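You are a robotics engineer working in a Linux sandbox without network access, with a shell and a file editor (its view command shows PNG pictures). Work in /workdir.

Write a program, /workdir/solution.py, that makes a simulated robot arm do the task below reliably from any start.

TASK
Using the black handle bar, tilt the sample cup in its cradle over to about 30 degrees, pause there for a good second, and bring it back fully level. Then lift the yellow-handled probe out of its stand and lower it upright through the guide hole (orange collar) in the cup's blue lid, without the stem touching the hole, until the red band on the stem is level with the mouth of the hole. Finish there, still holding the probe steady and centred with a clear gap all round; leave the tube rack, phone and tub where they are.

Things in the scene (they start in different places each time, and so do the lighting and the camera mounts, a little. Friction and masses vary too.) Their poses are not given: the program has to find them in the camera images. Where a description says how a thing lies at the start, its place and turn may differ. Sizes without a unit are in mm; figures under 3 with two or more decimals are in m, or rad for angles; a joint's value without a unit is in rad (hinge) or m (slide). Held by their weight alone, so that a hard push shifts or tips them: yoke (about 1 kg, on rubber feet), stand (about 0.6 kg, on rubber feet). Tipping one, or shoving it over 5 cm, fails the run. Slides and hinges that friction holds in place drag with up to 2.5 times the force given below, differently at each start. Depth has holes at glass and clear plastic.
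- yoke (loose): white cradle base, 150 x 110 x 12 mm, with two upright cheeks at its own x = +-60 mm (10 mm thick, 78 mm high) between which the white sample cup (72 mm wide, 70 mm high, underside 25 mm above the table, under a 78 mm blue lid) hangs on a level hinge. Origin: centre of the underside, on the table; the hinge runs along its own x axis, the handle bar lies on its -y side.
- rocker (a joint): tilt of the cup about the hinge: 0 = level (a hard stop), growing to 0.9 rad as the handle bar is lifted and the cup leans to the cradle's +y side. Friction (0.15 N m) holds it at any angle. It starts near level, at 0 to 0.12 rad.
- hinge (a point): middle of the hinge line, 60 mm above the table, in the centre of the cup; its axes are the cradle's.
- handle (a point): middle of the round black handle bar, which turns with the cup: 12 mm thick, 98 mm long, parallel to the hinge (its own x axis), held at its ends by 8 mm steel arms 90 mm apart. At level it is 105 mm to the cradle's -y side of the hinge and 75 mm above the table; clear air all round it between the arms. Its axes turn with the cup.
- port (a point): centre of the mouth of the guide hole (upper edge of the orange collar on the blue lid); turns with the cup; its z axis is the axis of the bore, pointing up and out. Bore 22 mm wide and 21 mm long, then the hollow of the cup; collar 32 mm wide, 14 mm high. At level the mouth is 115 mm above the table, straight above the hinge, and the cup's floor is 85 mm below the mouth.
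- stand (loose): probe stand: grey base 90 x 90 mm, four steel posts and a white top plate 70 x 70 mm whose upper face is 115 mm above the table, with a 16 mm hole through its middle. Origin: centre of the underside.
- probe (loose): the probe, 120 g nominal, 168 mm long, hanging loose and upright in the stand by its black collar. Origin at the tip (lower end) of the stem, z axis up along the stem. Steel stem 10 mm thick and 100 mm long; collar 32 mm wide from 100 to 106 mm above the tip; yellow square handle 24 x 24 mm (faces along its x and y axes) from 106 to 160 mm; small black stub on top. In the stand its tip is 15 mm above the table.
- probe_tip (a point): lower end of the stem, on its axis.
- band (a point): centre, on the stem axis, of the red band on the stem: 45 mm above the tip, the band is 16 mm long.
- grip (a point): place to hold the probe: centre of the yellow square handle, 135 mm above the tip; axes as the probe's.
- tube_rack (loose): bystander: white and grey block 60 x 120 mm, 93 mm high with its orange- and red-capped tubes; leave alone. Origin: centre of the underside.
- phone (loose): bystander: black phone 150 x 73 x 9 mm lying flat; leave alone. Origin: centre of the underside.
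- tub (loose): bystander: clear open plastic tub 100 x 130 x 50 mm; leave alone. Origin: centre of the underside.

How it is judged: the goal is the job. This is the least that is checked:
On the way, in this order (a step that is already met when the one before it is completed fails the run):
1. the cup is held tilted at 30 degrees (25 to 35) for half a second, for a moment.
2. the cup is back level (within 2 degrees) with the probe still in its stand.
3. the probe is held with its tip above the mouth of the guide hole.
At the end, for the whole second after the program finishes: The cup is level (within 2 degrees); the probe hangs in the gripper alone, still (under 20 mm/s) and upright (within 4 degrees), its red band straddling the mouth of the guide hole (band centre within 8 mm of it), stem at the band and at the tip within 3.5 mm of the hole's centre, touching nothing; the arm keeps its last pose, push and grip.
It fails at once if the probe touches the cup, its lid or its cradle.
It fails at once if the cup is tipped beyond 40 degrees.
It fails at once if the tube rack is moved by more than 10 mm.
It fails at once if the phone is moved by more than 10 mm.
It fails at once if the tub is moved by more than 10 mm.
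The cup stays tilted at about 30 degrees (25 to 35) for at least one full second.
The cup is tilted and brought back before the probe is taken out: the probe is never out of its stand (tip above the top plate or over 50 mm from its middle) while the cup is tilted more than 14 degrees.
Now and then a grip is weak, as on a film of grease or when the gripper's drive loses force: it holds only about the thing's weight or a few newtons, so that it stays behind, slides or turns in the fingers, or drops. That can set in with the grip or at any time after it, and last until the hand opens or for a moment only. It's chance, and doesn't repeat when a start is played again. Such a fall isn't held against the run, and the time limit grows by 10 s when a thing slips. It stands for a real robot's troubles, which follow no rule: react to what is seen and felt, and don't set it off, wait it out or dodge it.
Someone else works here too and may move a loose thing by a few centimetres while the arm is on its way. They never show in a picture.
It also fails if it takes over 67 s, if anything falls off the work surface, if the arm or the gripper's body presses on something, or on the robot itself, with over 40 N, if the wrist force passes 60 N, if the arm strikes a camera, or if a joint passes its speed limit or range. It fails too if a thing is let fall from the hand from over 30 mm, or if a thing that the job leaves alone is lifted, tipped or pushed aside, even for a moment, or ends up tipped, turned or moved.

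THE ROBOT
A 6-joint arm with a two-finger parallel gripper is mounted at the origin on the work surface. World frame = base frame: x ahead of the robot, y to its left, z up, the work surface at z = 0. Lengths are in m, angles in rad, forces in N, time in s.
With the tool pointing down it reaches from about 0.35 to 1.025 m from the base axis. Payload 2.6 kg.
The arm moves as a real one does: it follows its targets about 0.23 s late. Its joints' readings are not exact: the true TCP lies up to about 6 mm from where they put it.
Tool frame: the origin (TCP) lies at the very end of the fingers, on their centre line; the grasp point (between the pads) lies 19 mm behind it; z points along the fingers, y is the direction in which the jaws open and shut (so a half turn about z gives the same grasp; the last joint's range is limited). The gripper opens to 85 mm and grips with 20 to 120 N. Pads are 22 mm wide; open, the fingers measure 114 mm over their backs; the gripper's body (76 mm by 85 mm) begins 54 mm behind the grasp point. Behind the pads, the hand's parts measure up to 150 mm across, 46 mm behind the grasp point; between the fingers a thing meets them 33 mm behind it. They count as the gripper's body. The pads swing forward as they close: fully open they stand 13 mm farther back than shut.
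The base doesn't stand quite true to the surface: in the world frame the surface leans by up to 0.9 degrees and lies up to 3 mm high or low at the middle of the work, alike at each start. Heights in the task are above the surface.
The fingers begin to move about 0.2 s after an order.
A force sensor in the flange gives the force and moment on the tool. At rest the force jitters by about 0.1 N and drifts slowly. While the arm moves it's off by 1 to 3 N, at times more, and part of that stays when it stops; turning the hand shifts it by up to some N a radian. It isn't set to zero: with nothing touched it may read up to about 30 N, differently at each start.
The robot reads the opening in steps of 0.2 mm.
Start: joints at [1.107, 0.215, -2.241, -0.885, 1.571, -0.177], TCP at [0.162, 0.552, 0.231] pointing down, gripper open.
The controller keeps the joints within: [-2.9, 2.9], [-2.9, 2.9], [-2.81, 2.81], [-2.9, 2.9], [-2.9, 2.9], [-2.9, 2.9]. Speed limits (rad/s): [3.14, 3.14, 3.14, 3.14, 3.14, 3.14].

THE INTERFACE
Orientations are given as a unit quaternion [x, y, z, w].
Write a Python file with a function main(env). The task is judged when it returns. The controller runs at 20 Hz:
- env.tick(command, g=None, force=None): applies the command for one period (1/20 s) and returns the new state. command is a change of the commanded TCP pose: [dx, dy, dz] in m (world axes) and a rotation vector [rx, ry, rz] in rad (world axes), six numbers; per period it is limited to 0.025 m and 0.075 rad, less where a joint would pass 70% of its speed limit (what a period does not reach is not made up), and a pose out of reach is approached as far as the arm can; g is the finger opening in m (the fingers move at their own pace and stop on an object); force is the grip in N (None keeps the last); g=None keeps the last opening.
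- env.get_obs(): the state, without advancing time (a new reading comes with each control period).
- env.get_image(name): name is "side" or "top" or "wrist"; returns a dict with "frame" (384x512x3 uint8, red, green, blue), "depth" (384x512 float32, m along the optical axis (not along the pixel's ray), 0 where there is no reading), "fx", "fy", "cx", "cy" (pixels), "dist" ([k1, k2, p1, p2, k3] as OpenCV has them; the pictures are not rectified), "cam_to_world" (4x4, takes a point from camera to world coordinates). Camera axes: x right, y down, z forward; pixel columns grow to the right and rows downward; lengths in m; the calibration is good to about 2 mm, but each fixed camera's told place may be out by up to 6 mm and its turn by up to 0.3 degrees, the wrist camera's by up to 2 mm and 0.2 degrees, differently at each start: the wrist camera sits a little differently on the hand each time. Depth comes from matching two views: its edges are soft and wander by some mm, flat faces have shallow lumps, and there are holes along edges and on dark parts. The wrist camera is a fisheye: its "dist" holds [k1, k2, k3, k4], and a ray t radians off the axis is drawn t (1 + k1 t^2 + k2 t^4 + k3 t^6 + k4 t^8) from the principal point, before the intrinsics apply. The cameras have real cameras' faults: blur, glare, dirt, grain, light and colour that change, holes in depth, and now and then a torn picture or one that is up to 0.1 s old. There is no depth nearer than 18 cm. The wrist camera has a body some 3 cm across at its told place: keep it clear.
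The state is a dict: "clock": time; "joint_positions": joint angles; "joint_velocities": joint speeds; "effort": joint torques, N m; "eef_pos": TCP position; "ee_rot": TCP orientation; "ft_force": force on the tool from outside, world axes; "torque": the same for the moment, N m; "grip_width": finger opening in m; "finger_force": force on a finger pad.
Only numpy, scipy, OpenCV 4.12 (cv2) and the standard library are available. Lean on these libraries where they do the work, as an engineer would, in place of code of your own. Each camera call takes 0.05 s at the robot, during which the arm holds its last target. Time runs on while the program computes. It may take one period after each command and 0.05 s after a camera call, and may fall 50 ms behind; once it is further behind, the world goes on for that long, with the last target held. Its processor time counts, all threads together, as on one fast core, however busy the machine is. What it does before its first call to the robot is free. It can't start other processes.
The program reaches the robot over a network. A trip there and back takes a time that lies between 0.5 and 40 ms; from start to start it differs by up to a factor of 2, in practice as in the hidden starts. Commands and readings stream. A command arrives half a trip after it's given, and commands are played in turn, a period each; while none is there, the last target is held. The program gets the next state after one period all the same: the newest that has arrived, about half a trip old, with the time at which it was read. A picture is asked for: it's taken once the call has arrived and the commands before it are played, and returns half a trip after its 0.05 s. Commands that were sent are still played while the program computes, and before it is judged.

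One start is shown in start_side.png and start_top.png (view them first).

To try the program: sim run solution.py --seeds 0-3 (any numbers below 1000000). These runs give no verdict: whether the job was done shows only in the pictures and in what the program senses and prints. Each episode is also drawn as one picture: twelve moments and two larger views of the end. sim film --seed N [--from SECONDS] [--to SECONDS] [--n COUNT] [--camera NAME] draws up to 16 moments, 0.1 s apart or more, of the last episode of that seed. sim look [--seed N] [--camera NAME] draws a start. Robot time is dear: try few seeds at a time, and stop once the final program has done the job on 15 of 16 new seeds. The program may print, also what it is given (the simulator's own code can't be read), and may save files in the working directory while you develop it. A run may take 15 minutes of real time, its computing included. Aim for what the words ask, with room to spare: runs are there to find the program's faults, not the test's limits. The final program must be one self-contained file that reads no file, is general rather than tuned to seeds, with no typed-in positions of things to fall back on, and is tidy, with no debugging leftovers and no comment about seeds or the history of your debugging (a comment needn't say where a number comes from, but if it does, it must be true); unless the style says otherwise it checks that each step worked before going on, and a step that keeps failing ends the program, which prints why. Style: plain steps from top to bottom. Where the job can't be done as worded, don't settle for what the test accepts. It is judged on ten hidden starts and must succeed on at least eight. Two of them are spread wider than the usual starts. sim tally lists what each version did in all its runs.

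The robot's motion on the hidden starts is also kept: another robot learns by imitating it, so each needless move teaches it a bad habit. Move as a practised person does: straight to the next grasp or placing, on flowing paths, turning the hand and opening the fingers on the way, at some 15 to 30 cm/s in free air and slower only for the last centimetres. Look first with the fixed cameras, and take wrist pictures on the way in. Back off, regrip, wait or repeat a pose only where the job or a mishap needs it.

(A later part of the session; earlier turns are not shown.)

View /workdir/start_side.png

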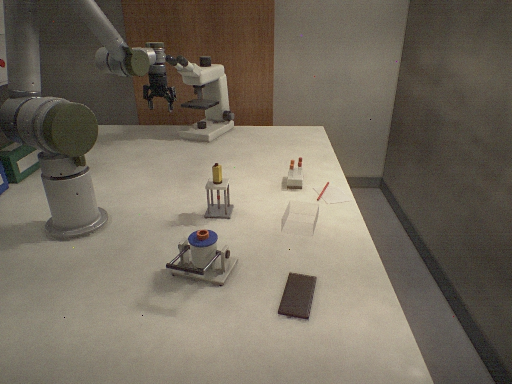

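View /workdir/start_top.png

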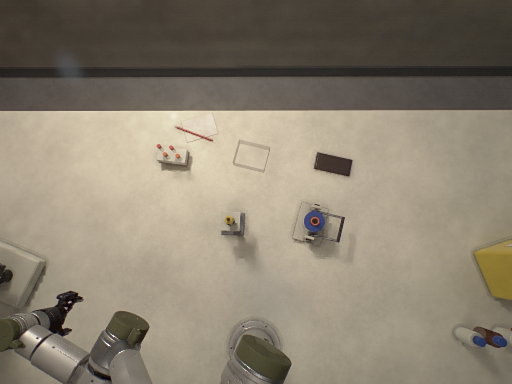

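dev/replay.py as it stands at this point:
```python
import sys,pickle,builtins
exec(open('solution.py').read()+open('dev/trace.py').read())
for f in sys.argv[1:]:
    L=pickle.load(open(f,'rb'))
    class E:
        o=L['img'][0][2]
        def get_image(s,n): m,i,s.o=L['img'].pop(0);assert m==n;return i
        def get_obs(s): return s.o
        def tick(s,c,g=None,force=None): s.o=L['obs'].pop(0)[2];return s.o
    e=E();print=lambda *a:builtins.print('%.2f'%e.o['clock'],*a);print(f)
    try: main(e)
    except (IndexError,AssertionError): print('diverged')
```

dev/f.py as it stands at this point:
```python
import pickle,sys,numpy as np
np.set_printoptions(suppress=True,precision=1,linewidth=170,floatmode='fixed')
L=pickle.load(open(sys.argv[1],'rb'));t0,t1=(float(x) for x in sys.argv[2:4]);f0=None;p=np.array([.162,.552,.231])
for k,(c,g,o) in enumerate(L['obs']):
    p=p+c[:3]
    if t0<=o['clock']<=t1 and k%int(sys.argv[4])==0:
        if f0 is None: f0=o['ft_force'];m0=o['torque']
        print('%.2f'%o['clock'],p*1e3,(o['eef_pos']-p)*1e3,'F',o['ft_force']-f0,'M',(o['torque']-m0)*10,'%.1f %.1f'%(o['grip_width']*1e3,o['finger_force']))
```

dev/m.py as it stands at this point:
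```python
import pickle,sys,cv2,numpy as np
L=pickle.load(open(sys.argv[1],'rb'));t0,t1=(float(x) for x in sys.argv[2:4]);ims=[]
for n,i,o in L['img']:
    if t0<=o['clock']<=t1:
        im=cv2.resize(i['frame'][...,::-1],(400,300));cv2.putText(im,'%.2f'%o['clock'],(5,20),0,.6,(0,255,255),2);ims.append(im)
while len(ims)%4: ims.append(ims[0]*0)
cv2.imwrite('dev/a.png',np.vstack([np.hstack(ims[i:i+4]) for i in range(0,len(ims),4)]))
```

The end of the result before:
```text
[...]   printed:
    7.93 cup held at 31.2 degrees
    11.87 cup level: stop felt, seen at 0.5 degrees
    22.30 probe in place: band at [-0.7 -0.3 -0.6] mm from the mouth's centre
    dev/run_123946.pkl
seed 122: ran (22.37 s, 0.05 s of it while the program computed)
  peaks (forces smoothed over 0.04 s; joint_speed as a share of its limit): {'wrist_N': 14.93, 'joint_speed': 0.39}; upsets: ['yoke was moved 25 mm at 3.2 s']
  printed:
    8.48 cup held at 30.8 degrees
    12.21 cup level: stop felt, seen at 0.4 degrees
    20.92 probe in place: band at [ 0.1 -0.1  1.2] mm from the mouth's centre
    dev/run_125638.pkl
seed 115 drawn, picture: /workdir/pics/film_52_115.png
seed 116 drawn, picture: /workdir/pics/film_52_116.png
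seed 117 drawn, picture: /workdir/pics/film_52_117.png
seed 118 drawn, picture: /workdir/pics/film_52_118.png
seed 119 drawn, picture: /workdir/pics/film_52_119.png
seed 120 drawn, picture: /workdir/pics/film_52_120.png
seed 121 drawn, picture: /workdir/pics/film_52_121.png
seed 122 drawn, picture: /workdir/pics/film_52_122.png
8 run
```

```bash
cd /workdir; mkdir -p dev/r4; cp dev/run_* dev/r4; ls -la dev/r4; python3 dev/replay.py dev/run_124020.pkl | awk '$1>13&&$1<33';python3 dev/replay.py dev/run_122417.pkl | awk '$1>13'; python3 dev/replay.py dev/run_121816.pkl | awk '$1<16'; python3 dev/f.py dev/run_121816.pkl 8.5 10.7 2; python3 dev/m.py dev/run_124020.pkl 14 19.3; cp dev/a.png dev/b.png;  python3 dev/m.py dev/run_122417.pkl 14 18
```

View /workdir/dev/b.png

View /workdir/dev/a.png

View /workdir/pics/film_52_120.png

```text
total 355376
drwxr-xr-x 2 agent agent     4096 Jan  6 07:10 .
drwxr-xr-x 6 agent agent     4096 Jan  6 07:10 ..
-rw-r--r-- 1 agent agent 47104044 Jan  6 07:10 run_121816.pkl
-rw-r--r-- 1 agent agent 37436466 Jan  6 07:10 run_121965.pkl
-rw-r--r-- 1 agent agent 43010949 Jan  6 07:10 run_122417.pkl
-rw-r--r-- 1 agent agent 37436578 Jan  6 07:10 run_123314.pkl
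-rw-r--r-- 1 agent agent 38799387 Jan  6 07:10 run_123946.pkl
-rw-r--r-- 1 agent agent 55577957 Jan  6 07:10 run_124020.pkl
-rw-r--r-- 1 agent agent 67108864 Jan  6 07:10 run_124669.pkl
-rw-r--r-- 1 agent agent 37409050 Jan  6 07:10 run_125638.pkl
13.67 see_tilt z124 ([579.8, -121.5, 59.1], [-15.2, -0.4]) [0.93]
13.67 cup level: stop felt, seen at -0.4 degrees
15.55 see_probe z253 ([497.0, 258.4, 16.6], [39.8]) [0.93]
15.98 see_probe z252 ([495.5, 259.0, 16.9], [40.2]) [0.86]
16.46 see_probe z211 ([494.8, 259.5, 16.5], [36.2]) [0.89]
17.28 see_probe z147 ([494.1, 259.4, 15.9], [37.2]) [0.83]
18.01 see_held z140 ([-0.2, -1.1, -18.0], [0.2]) [0.74, 0.78]
18.58 see_held z154 ([-0.2, -1.3, -18.0], [0.2]) [0.92]
19.16 see_held z219 ([-0.2, -1.0, -12.5], [1.1]) [0.22, 0.95]
19.23 see_held z231 ([-0.2, -1.0, -12.5], [1.1]) [0.22, 0.95]
19.23 the probe slipped; taking it again
24.82 see_probe z188 ([494.6, 259.2, 16.3], [34.2]) [0.9]
25.25 see_probe z252 ([494.7, 259.1, 16.9], [35.8]) [0.94]
25.73 see_probe z225 ([494.6, 259.3, 16.7], [34.3]) [0.93]
27.52 see_probe z156 ([494.0, 259.2, 16.0], [35.1]) [0.84]
28.25 see_held z156 ([-0.2, -1.0, -1.7], [0.1]) [0.87]
28.83 see_held z170 ([-0.2, -1.0, -1.7], [0.2]) [0.93]
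29.47 see_held z241 ([-0.1, -0.9, -1.6], [0.3]) [0.98]
30.95 see_held z315 ([-0.1, -0.9, -1.6], [0.3]) [0.94]
30.95 see_cup z315 ([577.1, -120.1, 62.7], [-15.1, -0.3]) [0.97]
31.32 see_held z315 ([-0.1, -0.9, -1.6], [0.4]) [0.98]
31.32 see_cup z315 ([578.4, -121.0, 62.0], [-15.1, 0.0]) [0.94]
13.13 see_tilt z124 ([410.2, 282.3, 59.1], [-19.5, 0.6]) [0.76]
13.13 cup level: stop felt, seen at 0.6 degrees
14.53 see_probe z248 ([456.0, -184.5, 18.9], [-38.1]) [0.7, 0.66, 0.75]
14.98 see_probe z249 ([457.3, -183.6, 18.4], [-43.8]) [0.79, 0.79, 0.75]
15.47 see_probe z211 ([457.7, -183.1, 17.7], [-44.5]) [0.93]
16.32 see_probe z148 ([457.3, -182.5, 17.1], [-44.0]) [0.9]
17.06 see_held z141 ([-0.7, 0.5, -18.0], [0.2]) [0.82]
17.66 see_held z155 ([-0.7, 0.1, -5.6], [8.5]) [0.0, 0.85]
17.75 see_held z165 ([-0.7, -0.0, -0.8], [5.1]) [0.0, 0.88]
17.75 the probe slipped; taking it again
18.99 see_probe z191 ([457.4, -182.2, 17.7], [-46.3]) [0.95]
19.43 see_probe z250 ([457.9, -182.8, 18.2], [-46.0]) [0.93]
19.93 see_probe z218 ([457.8, -182.3, 17.8], [-47.2]) [0.93]
20.88 see_probe z149 ([457.4, -181.8, 17.1], [-44.4]) [0.92]
21.62 see_held z145 ([-0.6, 0.3, -14.5], [0.2]) [0.77, 0.82]
22.22 see_held z158 ([-0.6, 0.2, -14.5], [0.1]) [0.97]
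22.81 see_held z223 ([-0.5, 0.2, -14.4], [0.3]) [0.82]
24.70 see_held z290 ([-0.7, -0.0, -7.9], [0.3]) [0.66, 0.94]
24.79 see_held z290 ([-0.7, -0.0, -7.8], [0.3]) [0.64, 0.94]
24.79 the probe slipped; taking it again
29.59 diverged
0.07 dev/run_121816.pkl
2.06 see_cup z236 ([484.3, 305.1, 62.5], [19.4, 5.8]) [0.92]
2.44 see_cup z232 ([485.5, 305.4, 61.9], [19.4, 6.0]) [0.9]
2.92 see_cup z182 ([485.3, 305.1, 61.3], [19.3, 7.3]) [0.93]
3.30 see_cup z143 ([484.8, 305.1, 61.0], [19.4, 7.2]) [0.92]
4.12 see_cup z80 ([482.0, 305.1, 60.6], [19.4, 7.2]) [0.9]
4.91 see_tilt z74 ([483.1, 307.4, 60.6], [18.2, 4.3]) [0.94]
6.74 see_tilt z111 ([480.9, 309.7, 60.6], [17.9, 26.2]) [0.96]
7.22 see_tilt z112 ([481.4, 309.3, 60.6], [18.2, 26.7]) [0.98]
7.71 see_tilt z112 ([481.5, 309.0, 60.6], [18.3, 26.7]) [0.98]
7.71 cup held at 29.6 degrees
11.18 see_tilt z130 ([483.8, 303.1, 60.6], [19.9, 6.6]) [0.55]
11.18 the cup is not level yet; taking the bar again
11.41 see_cup z179 ([486.3, 305.7, 61.3], [18.8, 0.6]) [0.89]
11.89 see_cup z223 ([486.3, 306.5, 61.6], [18.9, -0.5]) [0.93]
12.38 see_cup z171 ([486.1, 306.1, 61.2], [18.7, 0.3]) [0.91]
12.76 see_cup z130 ([485.7, 305.8, 60.9], [18.8, 0.5]) [0.89]
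13.59 see_cup z67 ([484.4, 306.5, 60.7], [18.8, 0.5]) [0.97]
15.87 see_tilt z130 ([485.5, 306.5, 60.7], [18.9, 0.3]) [0.9]
15.87 cup level: stop felt, seen at 0.3 degrees
8.51 [514.8 208.6  84.5] [ 2.2  3.4 15.1] F [0.0 0.0 0.0] M [0.0 0.0 0.0] 10.7 30.2
8.61 [515.2 207.8  80.1] [ 2.5  2.8 15.3] F [-0.6 -0.3  0.5] M [-0.8 -0.2  0.0] 10.7 30.2
8.71 [515.5 207.0  75.7] [ 2.8  2.2 15.4] F [-1.8 -0.3  0.5] M [-1.6 -0.3  0.0] 10.7 30.2
8.81 [515.7 206.5  71.2] [ 3.1  1.5 15.5] F [-1.1 -1.5  1.1] M [-2.4 -0.4  0.0] 10.7 30.3
8.91 [515.9 206.2  67.7] [ 3.4  0.9 14.6] F [-0.8 -1.6  0.1] M [-3.3 -0.5  0.1] 10.7 30.3
9.01 [516.0 206.0  65.2] [ 3.6  0.2 12.7] F [-0.7 -0.3  0.6] M [-3.4 -0.8  0.2] 10.7 30.3
9.11 [516.0 206.0  63.9] [ 3.9 -0.3 10.3] F [-0.9 -0.4  0.5] M [-3.2 -0.8  0.3] 10.7 30.3
9.21 [516.1 205.9  63.4] [ 4.0 -0.6  7.8] F [ 1.3 -1.3 -0.2] M [-4.1 -4.5  0.5] 10.7 30.3
9.31 [516.1 205.9  62.9] [ 3.4 -1.1  5.7] F [ 3.0 -2.6  1.5] M [-7.0 -7.6 -0.1] 10.7 30.2
9.41 [516.1 205.9  62.3] [ 2.7 -1.4  4.3] F [ 4.6 -3.7  1.8] M [-9.8 -9.5 -0.8] 10.7 30.1
9.51 [516.1 205.9  61.8] [ 2.0 -1.4  3.3] F [ 3.7 -5.3  2.9] M [-12.1 -10.0  -1.5] 10.7 30.1
9.61 [516.1 205.9  61.2] [ 1.3 -1.3  2.6] F [ 3.9 -5.8  2.2] M [-12.7  -9.9  -1.9] 10.7 30.2
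9.71 [516.1 205.9  60.7] [ 1.2 -1.3  2.5] F [ 3.8 -4.6  2.2] M [-13.3  -9.7  -2.1] 10.7 30.2
9.81 [516.1 205.9  60.1] [ 1.2 -1.3  2.5] F [ 3.7 -5.4  1.8] M [-13.5  -9.9  -2.1] 10.7 30.2
9.91 [516.1 205.9  59.6] [ 1.3 -1.3  2.5] F [ 4.4 -5.1  2.9] M [-13.6  -9.6  -2.1] 10.7 30.2
10.01 [516.1 205.9  59.0] [ 1.3 -1.3  2.5] F [ 3.7 -5.2  2.5] M [-13.7  -9.8  -2.1] 10.7 30.2
10.11 [516.1 205.9  58.5] [ 1.3 -1.3  2.6] F [ 1.7 -6.3  6.2] M [-14.6  -5.8  -2.2] 10.7 30.5
10.21 [516.1 205.9  59.6] [ 1.4 -1.3  1.4] F [-1.0 -6.9 11.2] M [-17.2  -0.3  -2.2] 10.7 31.0
10.31 [516.1 205.9  59.6] [ 1.5 -1.3  1.2] F [-2.7 -7.5 12.8] M [-17.1   2.0  -2.1] 10.7 31.2
10.41 [516.1 205.9  59.6] [ 1.2 -0.6  1.0] F [ 1.4 -2.3  0.8] M [-5.7 -3.6 -1.4] 13.1 0.1
10.51 [516.1 205.9  61.4] [ 0.0 -0.4 -1.7] F [ 0.1 -2.5  0.6] M [-6.0 -2.8 -1.5] 27.8 0.0
10.61 [516.0 205.9  70.8] [ -0.3  -0.4 -11.5] F [-1.0 -1.9 -1.3] M [-5.8 -2.4 -1.5] 30.0 0.0
```

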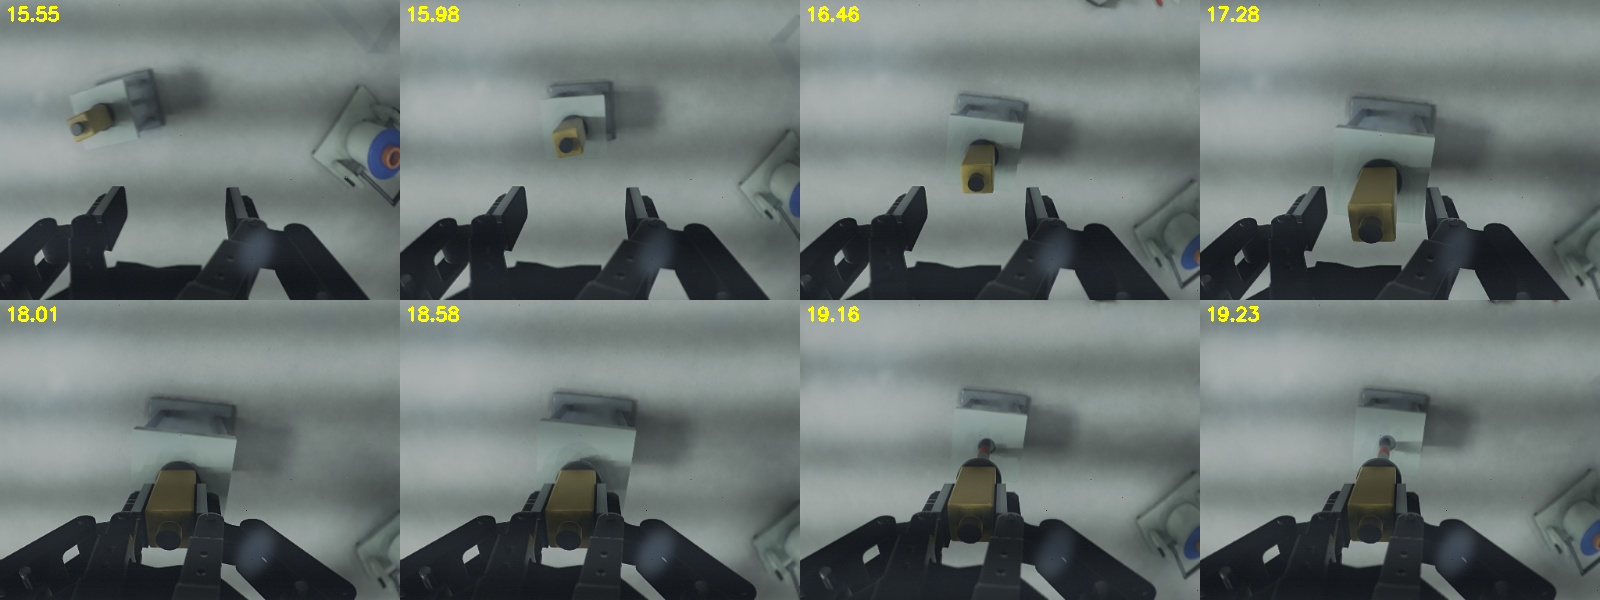

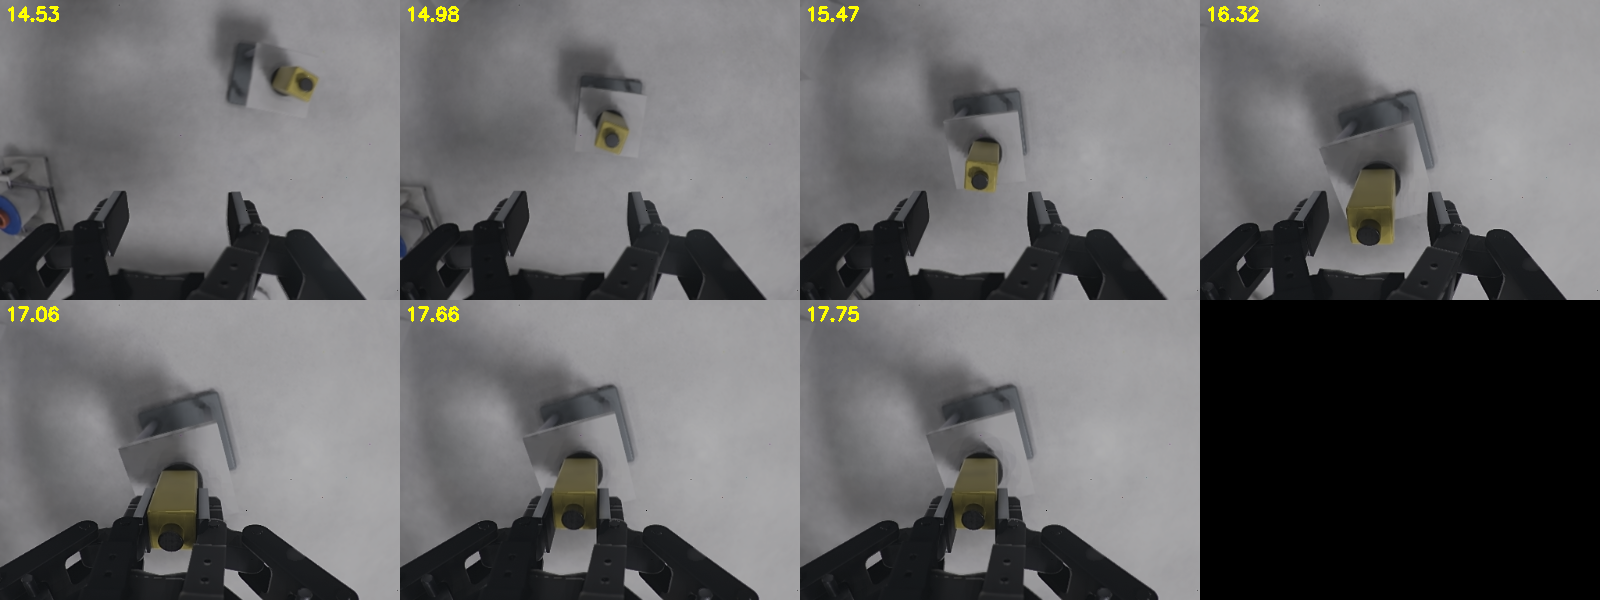

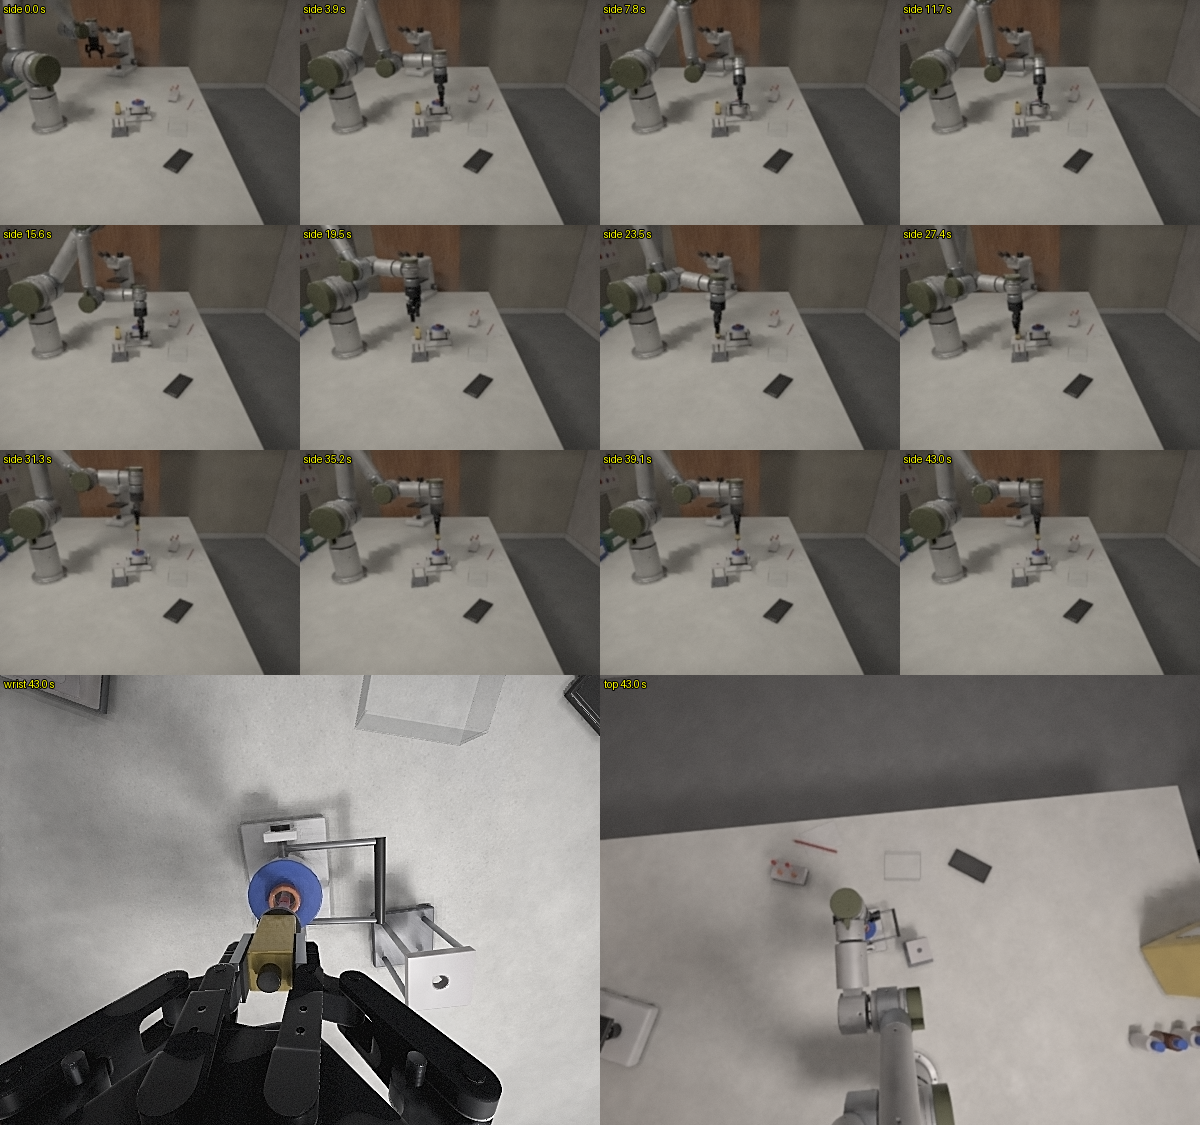

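```bash
cd /workdir; python3 dev/f.py dev/run_124020.pkl 17.8 19.5 2; echo; python3 dev/f.py dev/run_122417.pkl 16.8 18 2; echo;python3 dev/f.py dev/run_122417.pkl 21.4 25.2 2;  python3 dev/f.py dev/run_122417.pkl 27 30 4; python3 - <<'E'
import pickle,glob,numpy as np
for f in sorted(glob.glob('dev/r[1-4]/*')):
    try:L=pickle.load(open(f,'rb'))
    except: continue
    a=np.array([(o['grip_width'],o['finger_force'],g==0) for c,g,o in L['obs']])
    st=np.convolve(a[:,2],np.ones(16))[:len(a)]==16
    print(f,[(np.round(a[m,1].min()),np.round(a[m,1].max()),np.round(np.ptp(a[m,0])*1e3,1)) for m in (st&(a[:,0]<.016),st&(a[:,0]>.016)) if m.any()])
E
sim film --seed 120 --from 4.5 --to 9 --n 8 --camera wrist
```

```text
17.88 [492.5 259.3 139.7] [ 0.6 -0.2  0.9] F [0.0 0.0 0.0] M [0.0 0.0 0.0] 23.3 59.9
18.06 [492.5 259.3 140.6] [ 0.7 -0.2  0.0] F [-0.7  0.3  1.0] M [-0.2  1.3  0.0] 23.3 59.5
18.16 [492.5 259.3 144.8] [ 0.6 -0.2 -4.2] F [0.3 0.7 1.1] M [ 0.5 -1.1  0.0] 23.3 59.6
18.26 [492.4 259.3 152.6] [  0.7  -0.2 -12.0] F [0.5 0.7 0.9] M [ 0.5 -1.1  0.1] 23.3 59.6
18.36 [492.3 259.3 163.7] [ -1.5  -1.1 -22.9] F [-0.3 -0.1 -5.1] M [ 0.6 -0.3 -0.1] 23.3 59.3
18.46 [492.1 259.2 175.7] [ -2.5  -1.7 -28.9] F [ 2.1  0.3 -5.7] M [ 0.6 -6.4 -0.1] 23.3 59.2
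18.63 [492.0 259.2 188.1] [ -2.2  -1.1 -22.7] F [-0.9 -0.1 -5.3] M [ 1.2 -1.6 -0.4] 23.3 59.1
18.73 [491.8 259.2 201.8] [ -1.7  -0.9 -27.4] F [-1.6  0.4 -4.5] M [ 1.2 -0.5 -0.3] 23.3 59.1
18.83 [491.7 259.2 217.1] [ -1.8  -1.0 -34.2] F [ 0.3  1.3 -4.6] M [ 0.8 -1.2  0.2] 23.7 31.8
18.93 [491.5 259.2 233.7] [ -1.8  -1.0 -39.2] F [ 0.8 -0.2 -4.9] M [ 1.1 -0.6 -0.3] 23.1 64.8
19.03 [491.3 259.2 250.7] [ -1.7  -1.0 -42.4] F [ 0.1  0.9 -5.4] M [ 0.8 -0.4  0.2] 23.1 63.4
19.28 [491.6 259.2 217.8] [-1.1 -0.6 29.4] F [ 0.4 -0.6 -3.6] M [ 1.1 -0.4 -0.1] 23.1 63.4
19.38 [491.6 259.2 221.2] [-0.6 -0.1 32.1] F [ 0.3  0.4 -0.8] M [ 1.4 -0.9 -0.1] 23.1 63.4
19.48 [491.6 259.3 227.5] [ 0.4 -0.2 20.3] F [ 0.6  0.1 -4.3] M [ 1.0 -1.1 -0.3] 23.1 63.5

16.82 [ 455.7 -183.4  139.1] [ 0.4 -0.6  0.8] F [0.0 0.0 0.0] M [0.0 0.0 0.0] 30.5 0.0
16.92 [ 455.7 -183.4  139.1] [ 0.5 -0.5  0.9] F [-0.3  0.0  3.4] M [-0.4 -0.2 -0.0] 23.3 59.4
17.11 [ 455.7 -183.4  140.0] [ 0.6 -0.6  0.0] F [-0.4  0.1  3.5] M [ 0.2  1.7 -0.1] 23.3 59.3
17.21 [ 455.7 -183.4  144.3] [ 0.0 -0.1 -4.9] F [0.7 0.0 0.5] M [ 0.2 -0.4 -0.1] 23.9 3.9
17.31 [ 455.6 -183.5  152.0] [  0.1  -0.0 -12.6] F [ 0.8 -0.1  0.6] M [ 0.3 -0.0 -0.1] 24.0 3.0
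17.41 [ 455.5 -183.6  163.1] [ -1.4   1.0 -23.2] F [ 0.2 -0.5 -1.5] M [ 0.0 -0.1 -0.1] 24.0 2.8
17.51 [ 455.3 -183.6  175.1] [ -2.7   2.2 -29.9] F [ 0.1  1.3 -1.1] M [ 0.1  0.3 -0.2] 24.0 2.3
17.80 [ 455.6 -183.5  152.6] [-1.7  1.1 21.0] F [ 0.9  0.3 -0.4] M [-0.2  0.2 -0.2] 22.6 64.6
17.90 [ 455.7 -183.7  155.0] [-1.0  0.9 22.5] F [ 0.5 -0.1  1.4] M [-0.2 -0.1 -0.2] 22.6 64.7
18.00 [ 455.8 -183.8  157.3] [-1.4  0.8 12.3] F [ 0.3 -0.9 -1.0] M [-0.4 -0.1 -0.1] 22.6 64.7

21.48 [ 455.8 -182.8  139.2] [ 0.4 -0.5  4.4] F [0.0 0.0 0.0] M [0.0 0.0 0.0] 23.1 60.2
21.68 [ 455.8 -182.8  140.1] [ 0.5 -0.6  3.5] F [-1.4  0.6  0.6] M [1.3 2.1 0.0] 23.1 60.3
21.77 [ 455.8 -182.8  144.3] [ 0.5 -0.5 -0.8] F [-0.1  0.1  0.7] M [0.1 0.2 0.0] 23.1 60.4
21.88 [ 455.7 -182.9  152.1] [ 0.6 -0.4 -8.5] F [0.0 0.2 0.9] M [0.2 0.2 0.0] 23.1 60.4
21.98 [ 455.6 -182.9  163.2] [ -1.4   0.9 -19.5] F [ 0.3 -1.1 -5.3] M [-0.1 -0.0 -0.0] 23.1 59.9
22.07 [ 455.4 -183.0  175.2] [ -2.8   1.9 -26.5] F [ 1.0 -1.6 -6.0] M [-3.1 -3.6 -0.1] 23.1 59.7
22.27 [ 455.3 -183.1  187.6] [ -2.0   1.6 -19.4] F [ 1.1 -1.9 -5.6] M [-3.1 -2.8  0.1] 23.1 59.7
22.37 [ 455.1 -183.2  201.3] [ -1.8   1.8 -24.7] F [ 1.4 -0.8 -4.7] M [-1.5 -1.3 -0.1] 23.1 59.7
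22.47 [ 454.9 -183.3  216.6] [ -2.3   2.2 -32.7] F [ 0.7 -1.1 -6.7] M [-4.4 -4.0  0.0] 23.1 59.8
22.57 [ 454.8 -183.4  233.2] [ -2.2   2.2 -38.6] F [ 0.9 -0.9 -6.1] M [-5.0 -4.2 -0.1] 23.1 59.8
22.67 [ 454.6 -183.5  250.2] [ -1.9   2.2 -42.1] F [ 1.0  0.3 -5.7] M [-5.6 -4.2 -0.0] 23.1 59.7
22.86 [ 454.4 -183.6  266.0] [ -1.5   2.3 -28.0] F [ 0.1 -0.8 -6.8] M [-2.9 -1.7  0.2] 23.1 59.7
22.96 [ 454.1 -181.8  276.9] [ -1.0   0.4 -26.3] F [ 0.2  0.3 -4.7] M [-0.4 -0.2 -0.1] 23.1 59.8
23.06 [ 453.0 -172.1  283.1] [ -1.2  -8.4 -24.0] F [-0.3  0.5 -6.1] M [ 0.2 -0.1  0.1] 23.1 59.8
23.16 [ 451.2 -154.5  284.4] [  0.3 -25.2 -15.0] F [-0.7 -1.0 -6.4] M [-0.8 -0.1  0.2] 23.1 59.8
23.26 [ 448.7 -129.2  284.7] [  2.2 -44.3  -7.3] F [-0.7 -0.8 -4.8] M [-0.8 -0.0  0.2] 23.1 59.5
23.36 [ 445.9 -101.9  284.9] [  5.3 -59.3  -1.2] F [-0.6 -1.0 -6.7] M [-0.6  0.3  0.1] 23.9 13.0
23.46 [443.2 -74.6 285.1] [  8.7 -67.8   4.0] F [ 0.1 -1.1 -4.3] M [-0.4 -0.4  0.1] 22.9 64.6
23.56 [440.5 -47.3 285.4] [  8.7 -70.4   4.0] F [ 1.0  0.4 -6.4] M [0.1 0.1 0.0] 22.9 64.6
23.66 [437.7 -20.0 285.6] [  9.0 -71.6   4.5] F [-0.1 -0.2 -5.6] M [ 0.1 -0.1  0.1] 22.9 64.6
23.76 [435.0   7.3 285.9] [  9.2 -72.0   4.7] F [-0.3 -0.4 -5.5] M [0.1 0.0 0.2] 22.9 64.6
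23.86 [432.2  34.5 286.1] [  9.3 -72.3   4.8] F [ 0.6 -0.8 -5.8] M [0.1 0.1 0.0] 22.9 64.6
23.96 [429.5  61.8 286.3] [  9.3 -72.3   4.9] F [ 0.3  1.2 -6.1] M [0.1 0.0 0.1] 22.9 64.6
24.06 [426.7  89.1 286.6] [  9.3 -72.4   5.0] F [-0.3 -0.0 -6.0] M [ 0.1 -0.1  0.2] 22.9 64.6
24.16 [424.0 116.4 286.8] [  9.3 -72.4   5.0] F [-1.2 -0.9 -5.5] M [0.1 0.0 0.1] 22.9 64.6
24.26 [421.2 143.7 287.1] [  8.4 -72.5   4.7] F [ 0.2 -0.9 -6.5] M [ 0.0 -0.1  0.0] 22.9 64.6
24.36 [418.5 171.0 287.3] [  6.1 -72.4   4.0] F [-1.3  0.6 -5.1] M [0.0 0.1 0.2] 22.9 64.6
24.46 [415.7 198.3 287.5] [  4.7 -72.8   3.0] F [-1.1  0.9 -5.3] M [-0.2 -0.1  0.1] 22.9 64.7
24.56 [413.0 225.6 287.8] [  4.6 -73.2   2.9] F [-1.1  0.6 -6.4] M [ 0.0 -0.2  0.2] 22.9 64.7
24.84 [418.4 171.6 287.4] [-8.2 49.8  3.8] F [-0.6  0.8 -4.6] M [ 1.5 -0.1  0.1] 22.9 64.7
24.94 [417.8 175.0 288.1] [-8.4 55.5  3.3] F [-0.5  3.5 -5.3] M [3.7 0.6 0.1] 22.9 64.7
25.04 [416.7 180.9 289.2] [-5.0 45.3  2.3] F [-1.3  1.6 -5.1] M [ 0.8 -0.2  0.2] 22.9 64.7
25.14 [415.2 189.6 290.9] [-1.7 33.1  1.1] F [-0.7  0.1 -6.7] M [-0.5 -0.2  0.2] 22.9 64.7
27.14 [ 449.1 -134.7  293.5] [-12.1  96.8   4.5] F [0.0 0.0 0.0] M [0.0 0.0 0.0] 22.9 64.7
27.34 [ 453.0 -170.1  291.5] [-11.6  92.8   6.3] F [ 1.7 -0.3  0.5] M [-0.1  0.0 -0.2] 22.9 64.7
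27.54 [ 454.7 -184.2  280.4] [-9.0 70.5 16.1] F [ 1.5 -0.3  1.9] M [-0.5  0.0 -0.1] 22.9 64.7
27.74 [ 454.8 -184.1  266.9] [-4.6 48.7 22.0] F [ 1.7 -0.6  1.4] M [-0.1  0.3 -0.1] 22.9 64.7
27.94 [ 454.9 -184.1  263.2] [-3.7 43.4 12.6] F [1.3 0.4 0.3] M [ 0.0  0.3 -0.2] 22.9 64.7
28.14 [ 454.9 -184.1  263.2] [-4.0 42.7  6.0] F [ 1.0 -0.9  1.2] M [ 0.4 -0.0 -0.1] 22.9 64.7
28.34 [ 454.9 -184.1  263.2] [-3.9 42.4  4.9] F [1.6 0.1 1.8] M [ 0.2 -0.0 -0.1] 22.9 64.7
28.54 [ 454.9 -184.1  263.2] [-4.1 42.4  4.5] F [ 1.8 -0.7  1.8] M [ 0.3  0.1 -0.2] 22.9 64.7
28.74 [ 454.9 -184.1  263.2] [-4.2 42.4  4.3] F [ 1.4 -0.6  2.3] M [ 0.3 -0.0 -0.0] 22.9 64.7
28.94 [ 454.9 -184.1  261.1] [-4.2 42.3  6.4] F [ 1.1 -0.2  2.2] M [ 0.4 -0.0 -0.1] 22.9 64.7
29.14 [ 455.1 -184.0  248.3] [-4.1 42.1 17.9] F [ 0.8 -0.5  1.9] M [ 0.3 -0.2  0.0] 22.9 64.7
29.34 [ 455.3 -183.9  228.3] [-4.1 41.9 27.8] F [ 1.5 -0.3  1.5] M [ 0.2  0.0 -0.1] 22.9 64.7
29.54 [ 455.5 -183.7  208.3] [ 3.0 37.2 40.2] F [-3.1  1.1 45.1] M [ 5.2 15.2  0.0] 22.9 71.0
dev/r1/run_122332.pkl [(np.float64(29.0), np.float64(32.0), np.float64(0.0)), (np.float64(59.0), np.float64(60.0), np.float64(0.0))]
dev/r1/run_124423.pkl [(np.float64(29.0), np.float64(31.0), np.float64(0.0)), (np.float64(60.0), np.float64(60.0), np.float64(0.0))]
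dev/r1/run_124970.pkl [(np.float64(29.0), np.float64(30.0), np.float64(0.0)), (np.float64(59.0), np.float64(59.0), np.float64(0.0))]
dev/r2/run_123542.pkl [(np.float64(29.0), np.float64(31.0), np.float64(0.0)), (np.float64(10.0), np.float64(65.0), np.float64(0.7))]
dev/r2/run_123804.pkl [(np.float64(29.0), np.float64(30.0), np.float64(0.0)), (np.float64(13.0), np.float64(59.0), np.float64(0.6))]
dev/r2/run_124760.pkl [(np.float64(29.0), np.float64(31.0), np.float64(0.0)), (np.float64(59.0), np.float64(60.0), np.float64(0.0))]
dev/r2/run_125070.pkl [(np.float64(29.0), np.float64(31.0), np.float64(0.0))]
dev/r3/run_125070.pkl [(np.float64(30.0), np.float64(31.0), np.float64(0.0)), (np.float64(59.0), np.float64(59.0), np.float64(0.0))]
dev/r3/run_125421.pkl [(np.float64(30.0), np.float64(31.0), np.float64(0.0)), (np.float64(59.0), np.float64(60.0), np.float64(0.0))]
dev/r3/run_125876.pkl [(np.float64(31.0), np.float64(32.0), np.float64(0.0)), (np.float64(59.0), np.float64(59.0), np.float64(0.0))]
dev/r4/run_121816.pkl [(np.float64(30.0), np.float64(31.0), np.float64(0.0)), (np.float64(59.0), np.float64(60.0), np.float64(0.0))]
dev/r4/run_121965.pkl [(np.float64(29.0), np.float64(31.0), np.float64(0.0)), (np.float64(59.0), np.float64(59.0), np.float64(0.0))]
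dev/r4/run_122417.pkl [(np.float64(29.0), np.float64(31.0), np.float64(0.0)), (np.float64(2.0), np.float64(75.0), np.float64(1.5))]
dev/r4/run_123314.pkl [(np.float64(29.0), np.float64(31.0), np.float64(0.0)), (np.float64(59.0), np.float64(59.0), np.float64(0.0))]
dev/r4/run_123946.pkl [(np.float64(30.0), np.float64(32.0), np.float64(0.0)), (np.float64(59.0), np.float64(60.0), np.float64(0.0))]
dev/r4/run_124020.pkl [(np.float64(29.0), np.float64(30.0), np.float64(0.0)), (np.float64(10.0), np.float64(65.0), np.float64(1.1))]
dev/r4/run_125638.pkl [(np.float64(29.0), np.float64(31.0), np.float64(0.0)), (np.float64(59.0), np.float64(60.0), np.float64(0.0))]
picture: /workdir/pics/part_1_120.png
```

View /workdir/pics/part_1_120.png

```bash
cd /workdir; python3 - <<'E'
import pickle,glob,numpy as np
for f in sorted(glob.glob('dev/r[2-4]/*')):
    try:L=pickle.load(open(f,'rb'))
    except: continue
    P=np.array([o['eef_pos'] for c,g,o in L['obs']]);k=len(P)-1
    while k>0 and P[k,2]<P[-1,2]+.047:k-=1
    t=np.array([(o['clock'],o['grip_width'],o['finger_force'],g==0) for c,g,o in L['obs']]);m=(abs(t[:,1]-.0235)<.001)&(t[:,3]>0)
    t0=t[m&(t[:,2]>50),0]
    print(f,'max lateral in hole %.1f'%(np.linalg.norm(P[k:,:2]-P[-1,:2],axis=1).max()*1e3), np.round(t[m&(t[:,2]<40)&(t[:,0]>t0[0])][:,[0,2]]-(t0[0],0),2).tolist() if len(t0) else '')
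E
```

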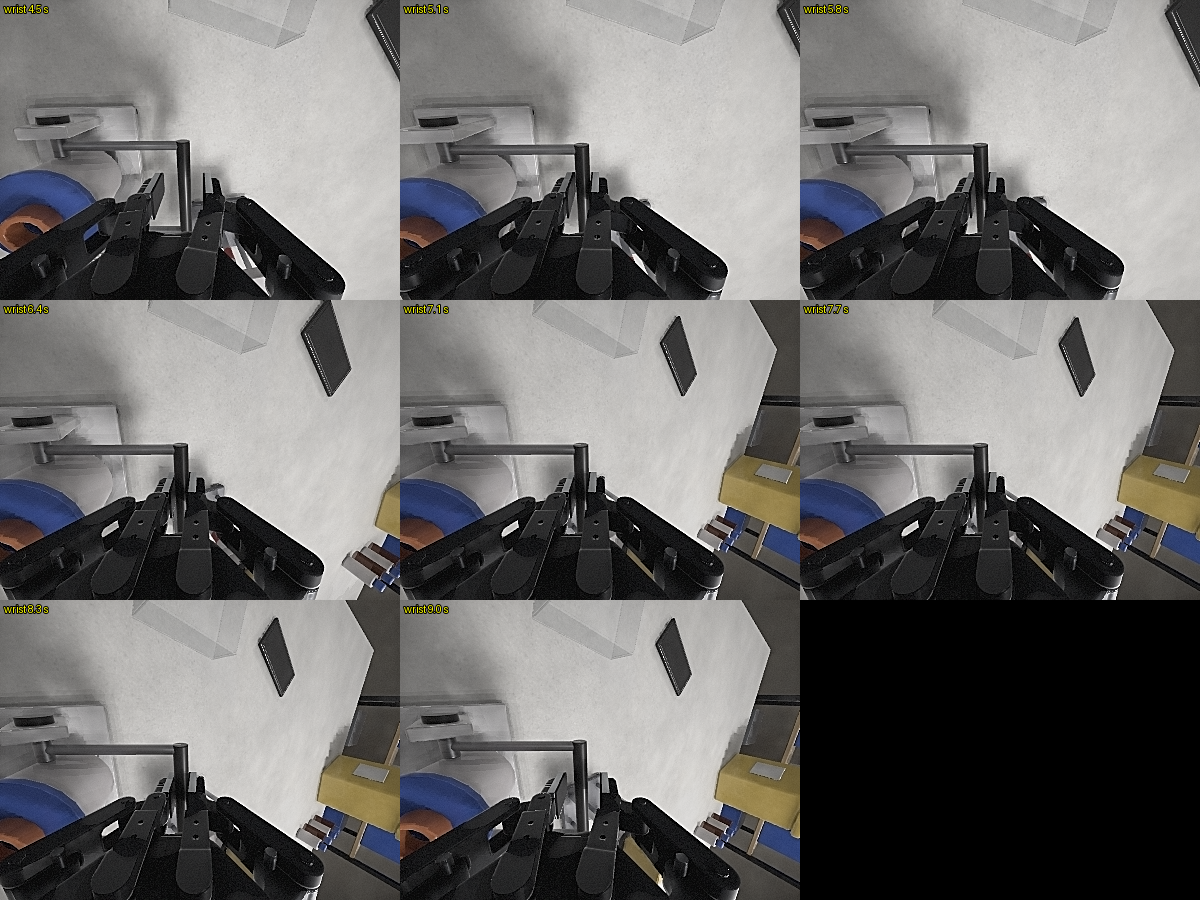

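```text
dev/r2/run_123542.pkl max lateral in hole 0.8 [[5.11, 16.27], [5.16, 10.39], [5.21, 9.59]]
dev/r2/run_123804.pkl max lateral in hole 0.8 [[0.58, 15.59], [0.63, 13.34], [0.68, 13.01], [0.82, 12.95], [0.87, 12.96], [0.92, 12.96], [0.97, 12.96], [1.02, 12.95], [1.07, 12.95], [1.12, 12.95], [1.17, 12.95], [1.22, 12.95], [1.27, 12.95], [1.39, 12.95], [1.44, 12.96], [1.49, 12.96], [1.54, 12.96], [1.59, 12.96], [1.64, 12.96], [1.69, 12.96], [1.74, 12.96], [1.79, 12.96], [1.84, 12.96], [1.89, 12.96], [1.94, 12.97], [1.99, 12.97], [2.04, 12.97], [2.09, 12.97], [2.14, 12.97], [2.19, 12.97], [2.24, 12.97], [2.29, 12.97], [2.34, 12.97], [2.39, 12.97], [2.44, 12.96], [2.49, 12.96], [2.54, 12.96], [2.59, 12.95], [2.64, 12.95], [2.69, 12.95], [2.74, 12.95], [2.79, 12.95], [2.92, 12.95], [2.97, 12.95], [3.02, 12.95], [3.07, 12.95], [3.12, 12.95], [3.17, 12.95], [3.22, 12.95], [3.35, 12.95], [3.4, 12.96], [3.45, 12.96], [3.5, 12.96], [3.55, 12.96], [3.6, 12.96], [3.65, 12.95], [3.7, 12.95], [3.75, 12.96], [3.8, 12.96], [3.85, 12.95], [3.9, 12.96], [4.08, 12.96], [4.13, 12.96], [4.18, 12.96], [4.23, 12.96], [4.42, 12.96], [4.47, 12.96], [4.52, 12.96], [4.57, 12.96], [4.69, 12.96], [4.74, 12.96], [4.79, 12.96], [4.84, 12.96], [4.97, 12.96], [5.02, 12.96], [5.07, 12.96], [5.12, 12.96], [5.17, 12.96], [5.22, 12.96], [5.27, 12.97], [5.32, 12.97], [5.37, 12.97], [5.42, 12.97], [5.47, 12.97], [5.52, 12.97], [5.7, 12.97], [5.75, 12.97], [5.8, 12.97], [5.85, 12.97], [5.9, 12.97], [5.95, 12.97], [6.0, 12.97], [6.05, 12.97], [6.1, 12.97], [6.15, 12.97], [6.2, 12.97], [6.25, 12.97], [6.3, 12.97], [6.35, 12.97], [6.4, 12.97], [6.45, 12.97], [6.5, 12.97], [6.55, 12.96], [6.6, 12.96], [6.65, 12.96], [6.7, 12.95]]
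dev/r2/run_124760.pkl max lateral in hole 0.6 []
dev/r2/run_125070.pkl max lateral in hole 18.2 
dev/r3/run_125070.pkl max lateral in hole 0.6 []
dev/r3/run_125421.pkl max lateral in hole 0.8 []
dev/r3/run_125876.pkl max lateral in hole 1.1 []
dev/r4/run_121816.pkl max lateral in hole 0.8 []
dev/r4/run_121965.pkl max lateral in hole 0.9 []
dev/r4/run_122417.pkl max lateral in hole 31.5 [[0.29, 13.99], [0.34, 3.86], [0.39, 3.11], [0.44, 2.96], [0.49, 2.93], [0.54, 2.79], [0.59, 2.55], [0.64, 2.25], [0.69, 1.94], [6.44, 30.73], [6.49, 12.99], [6.54, 10.24]]
dev/r4/run_123314.pkl max lateral in hole 0.8 []
dev/r4/run_123946.pkl max lateral in hole 0.8 []
dev/r4/run_124020.pkl max lateral in hole 1.0 [[1.0, 31.77], [1.05, 10.18]]
dev/r4/run_125638.pkl max lateral in hole 1.1 []
```

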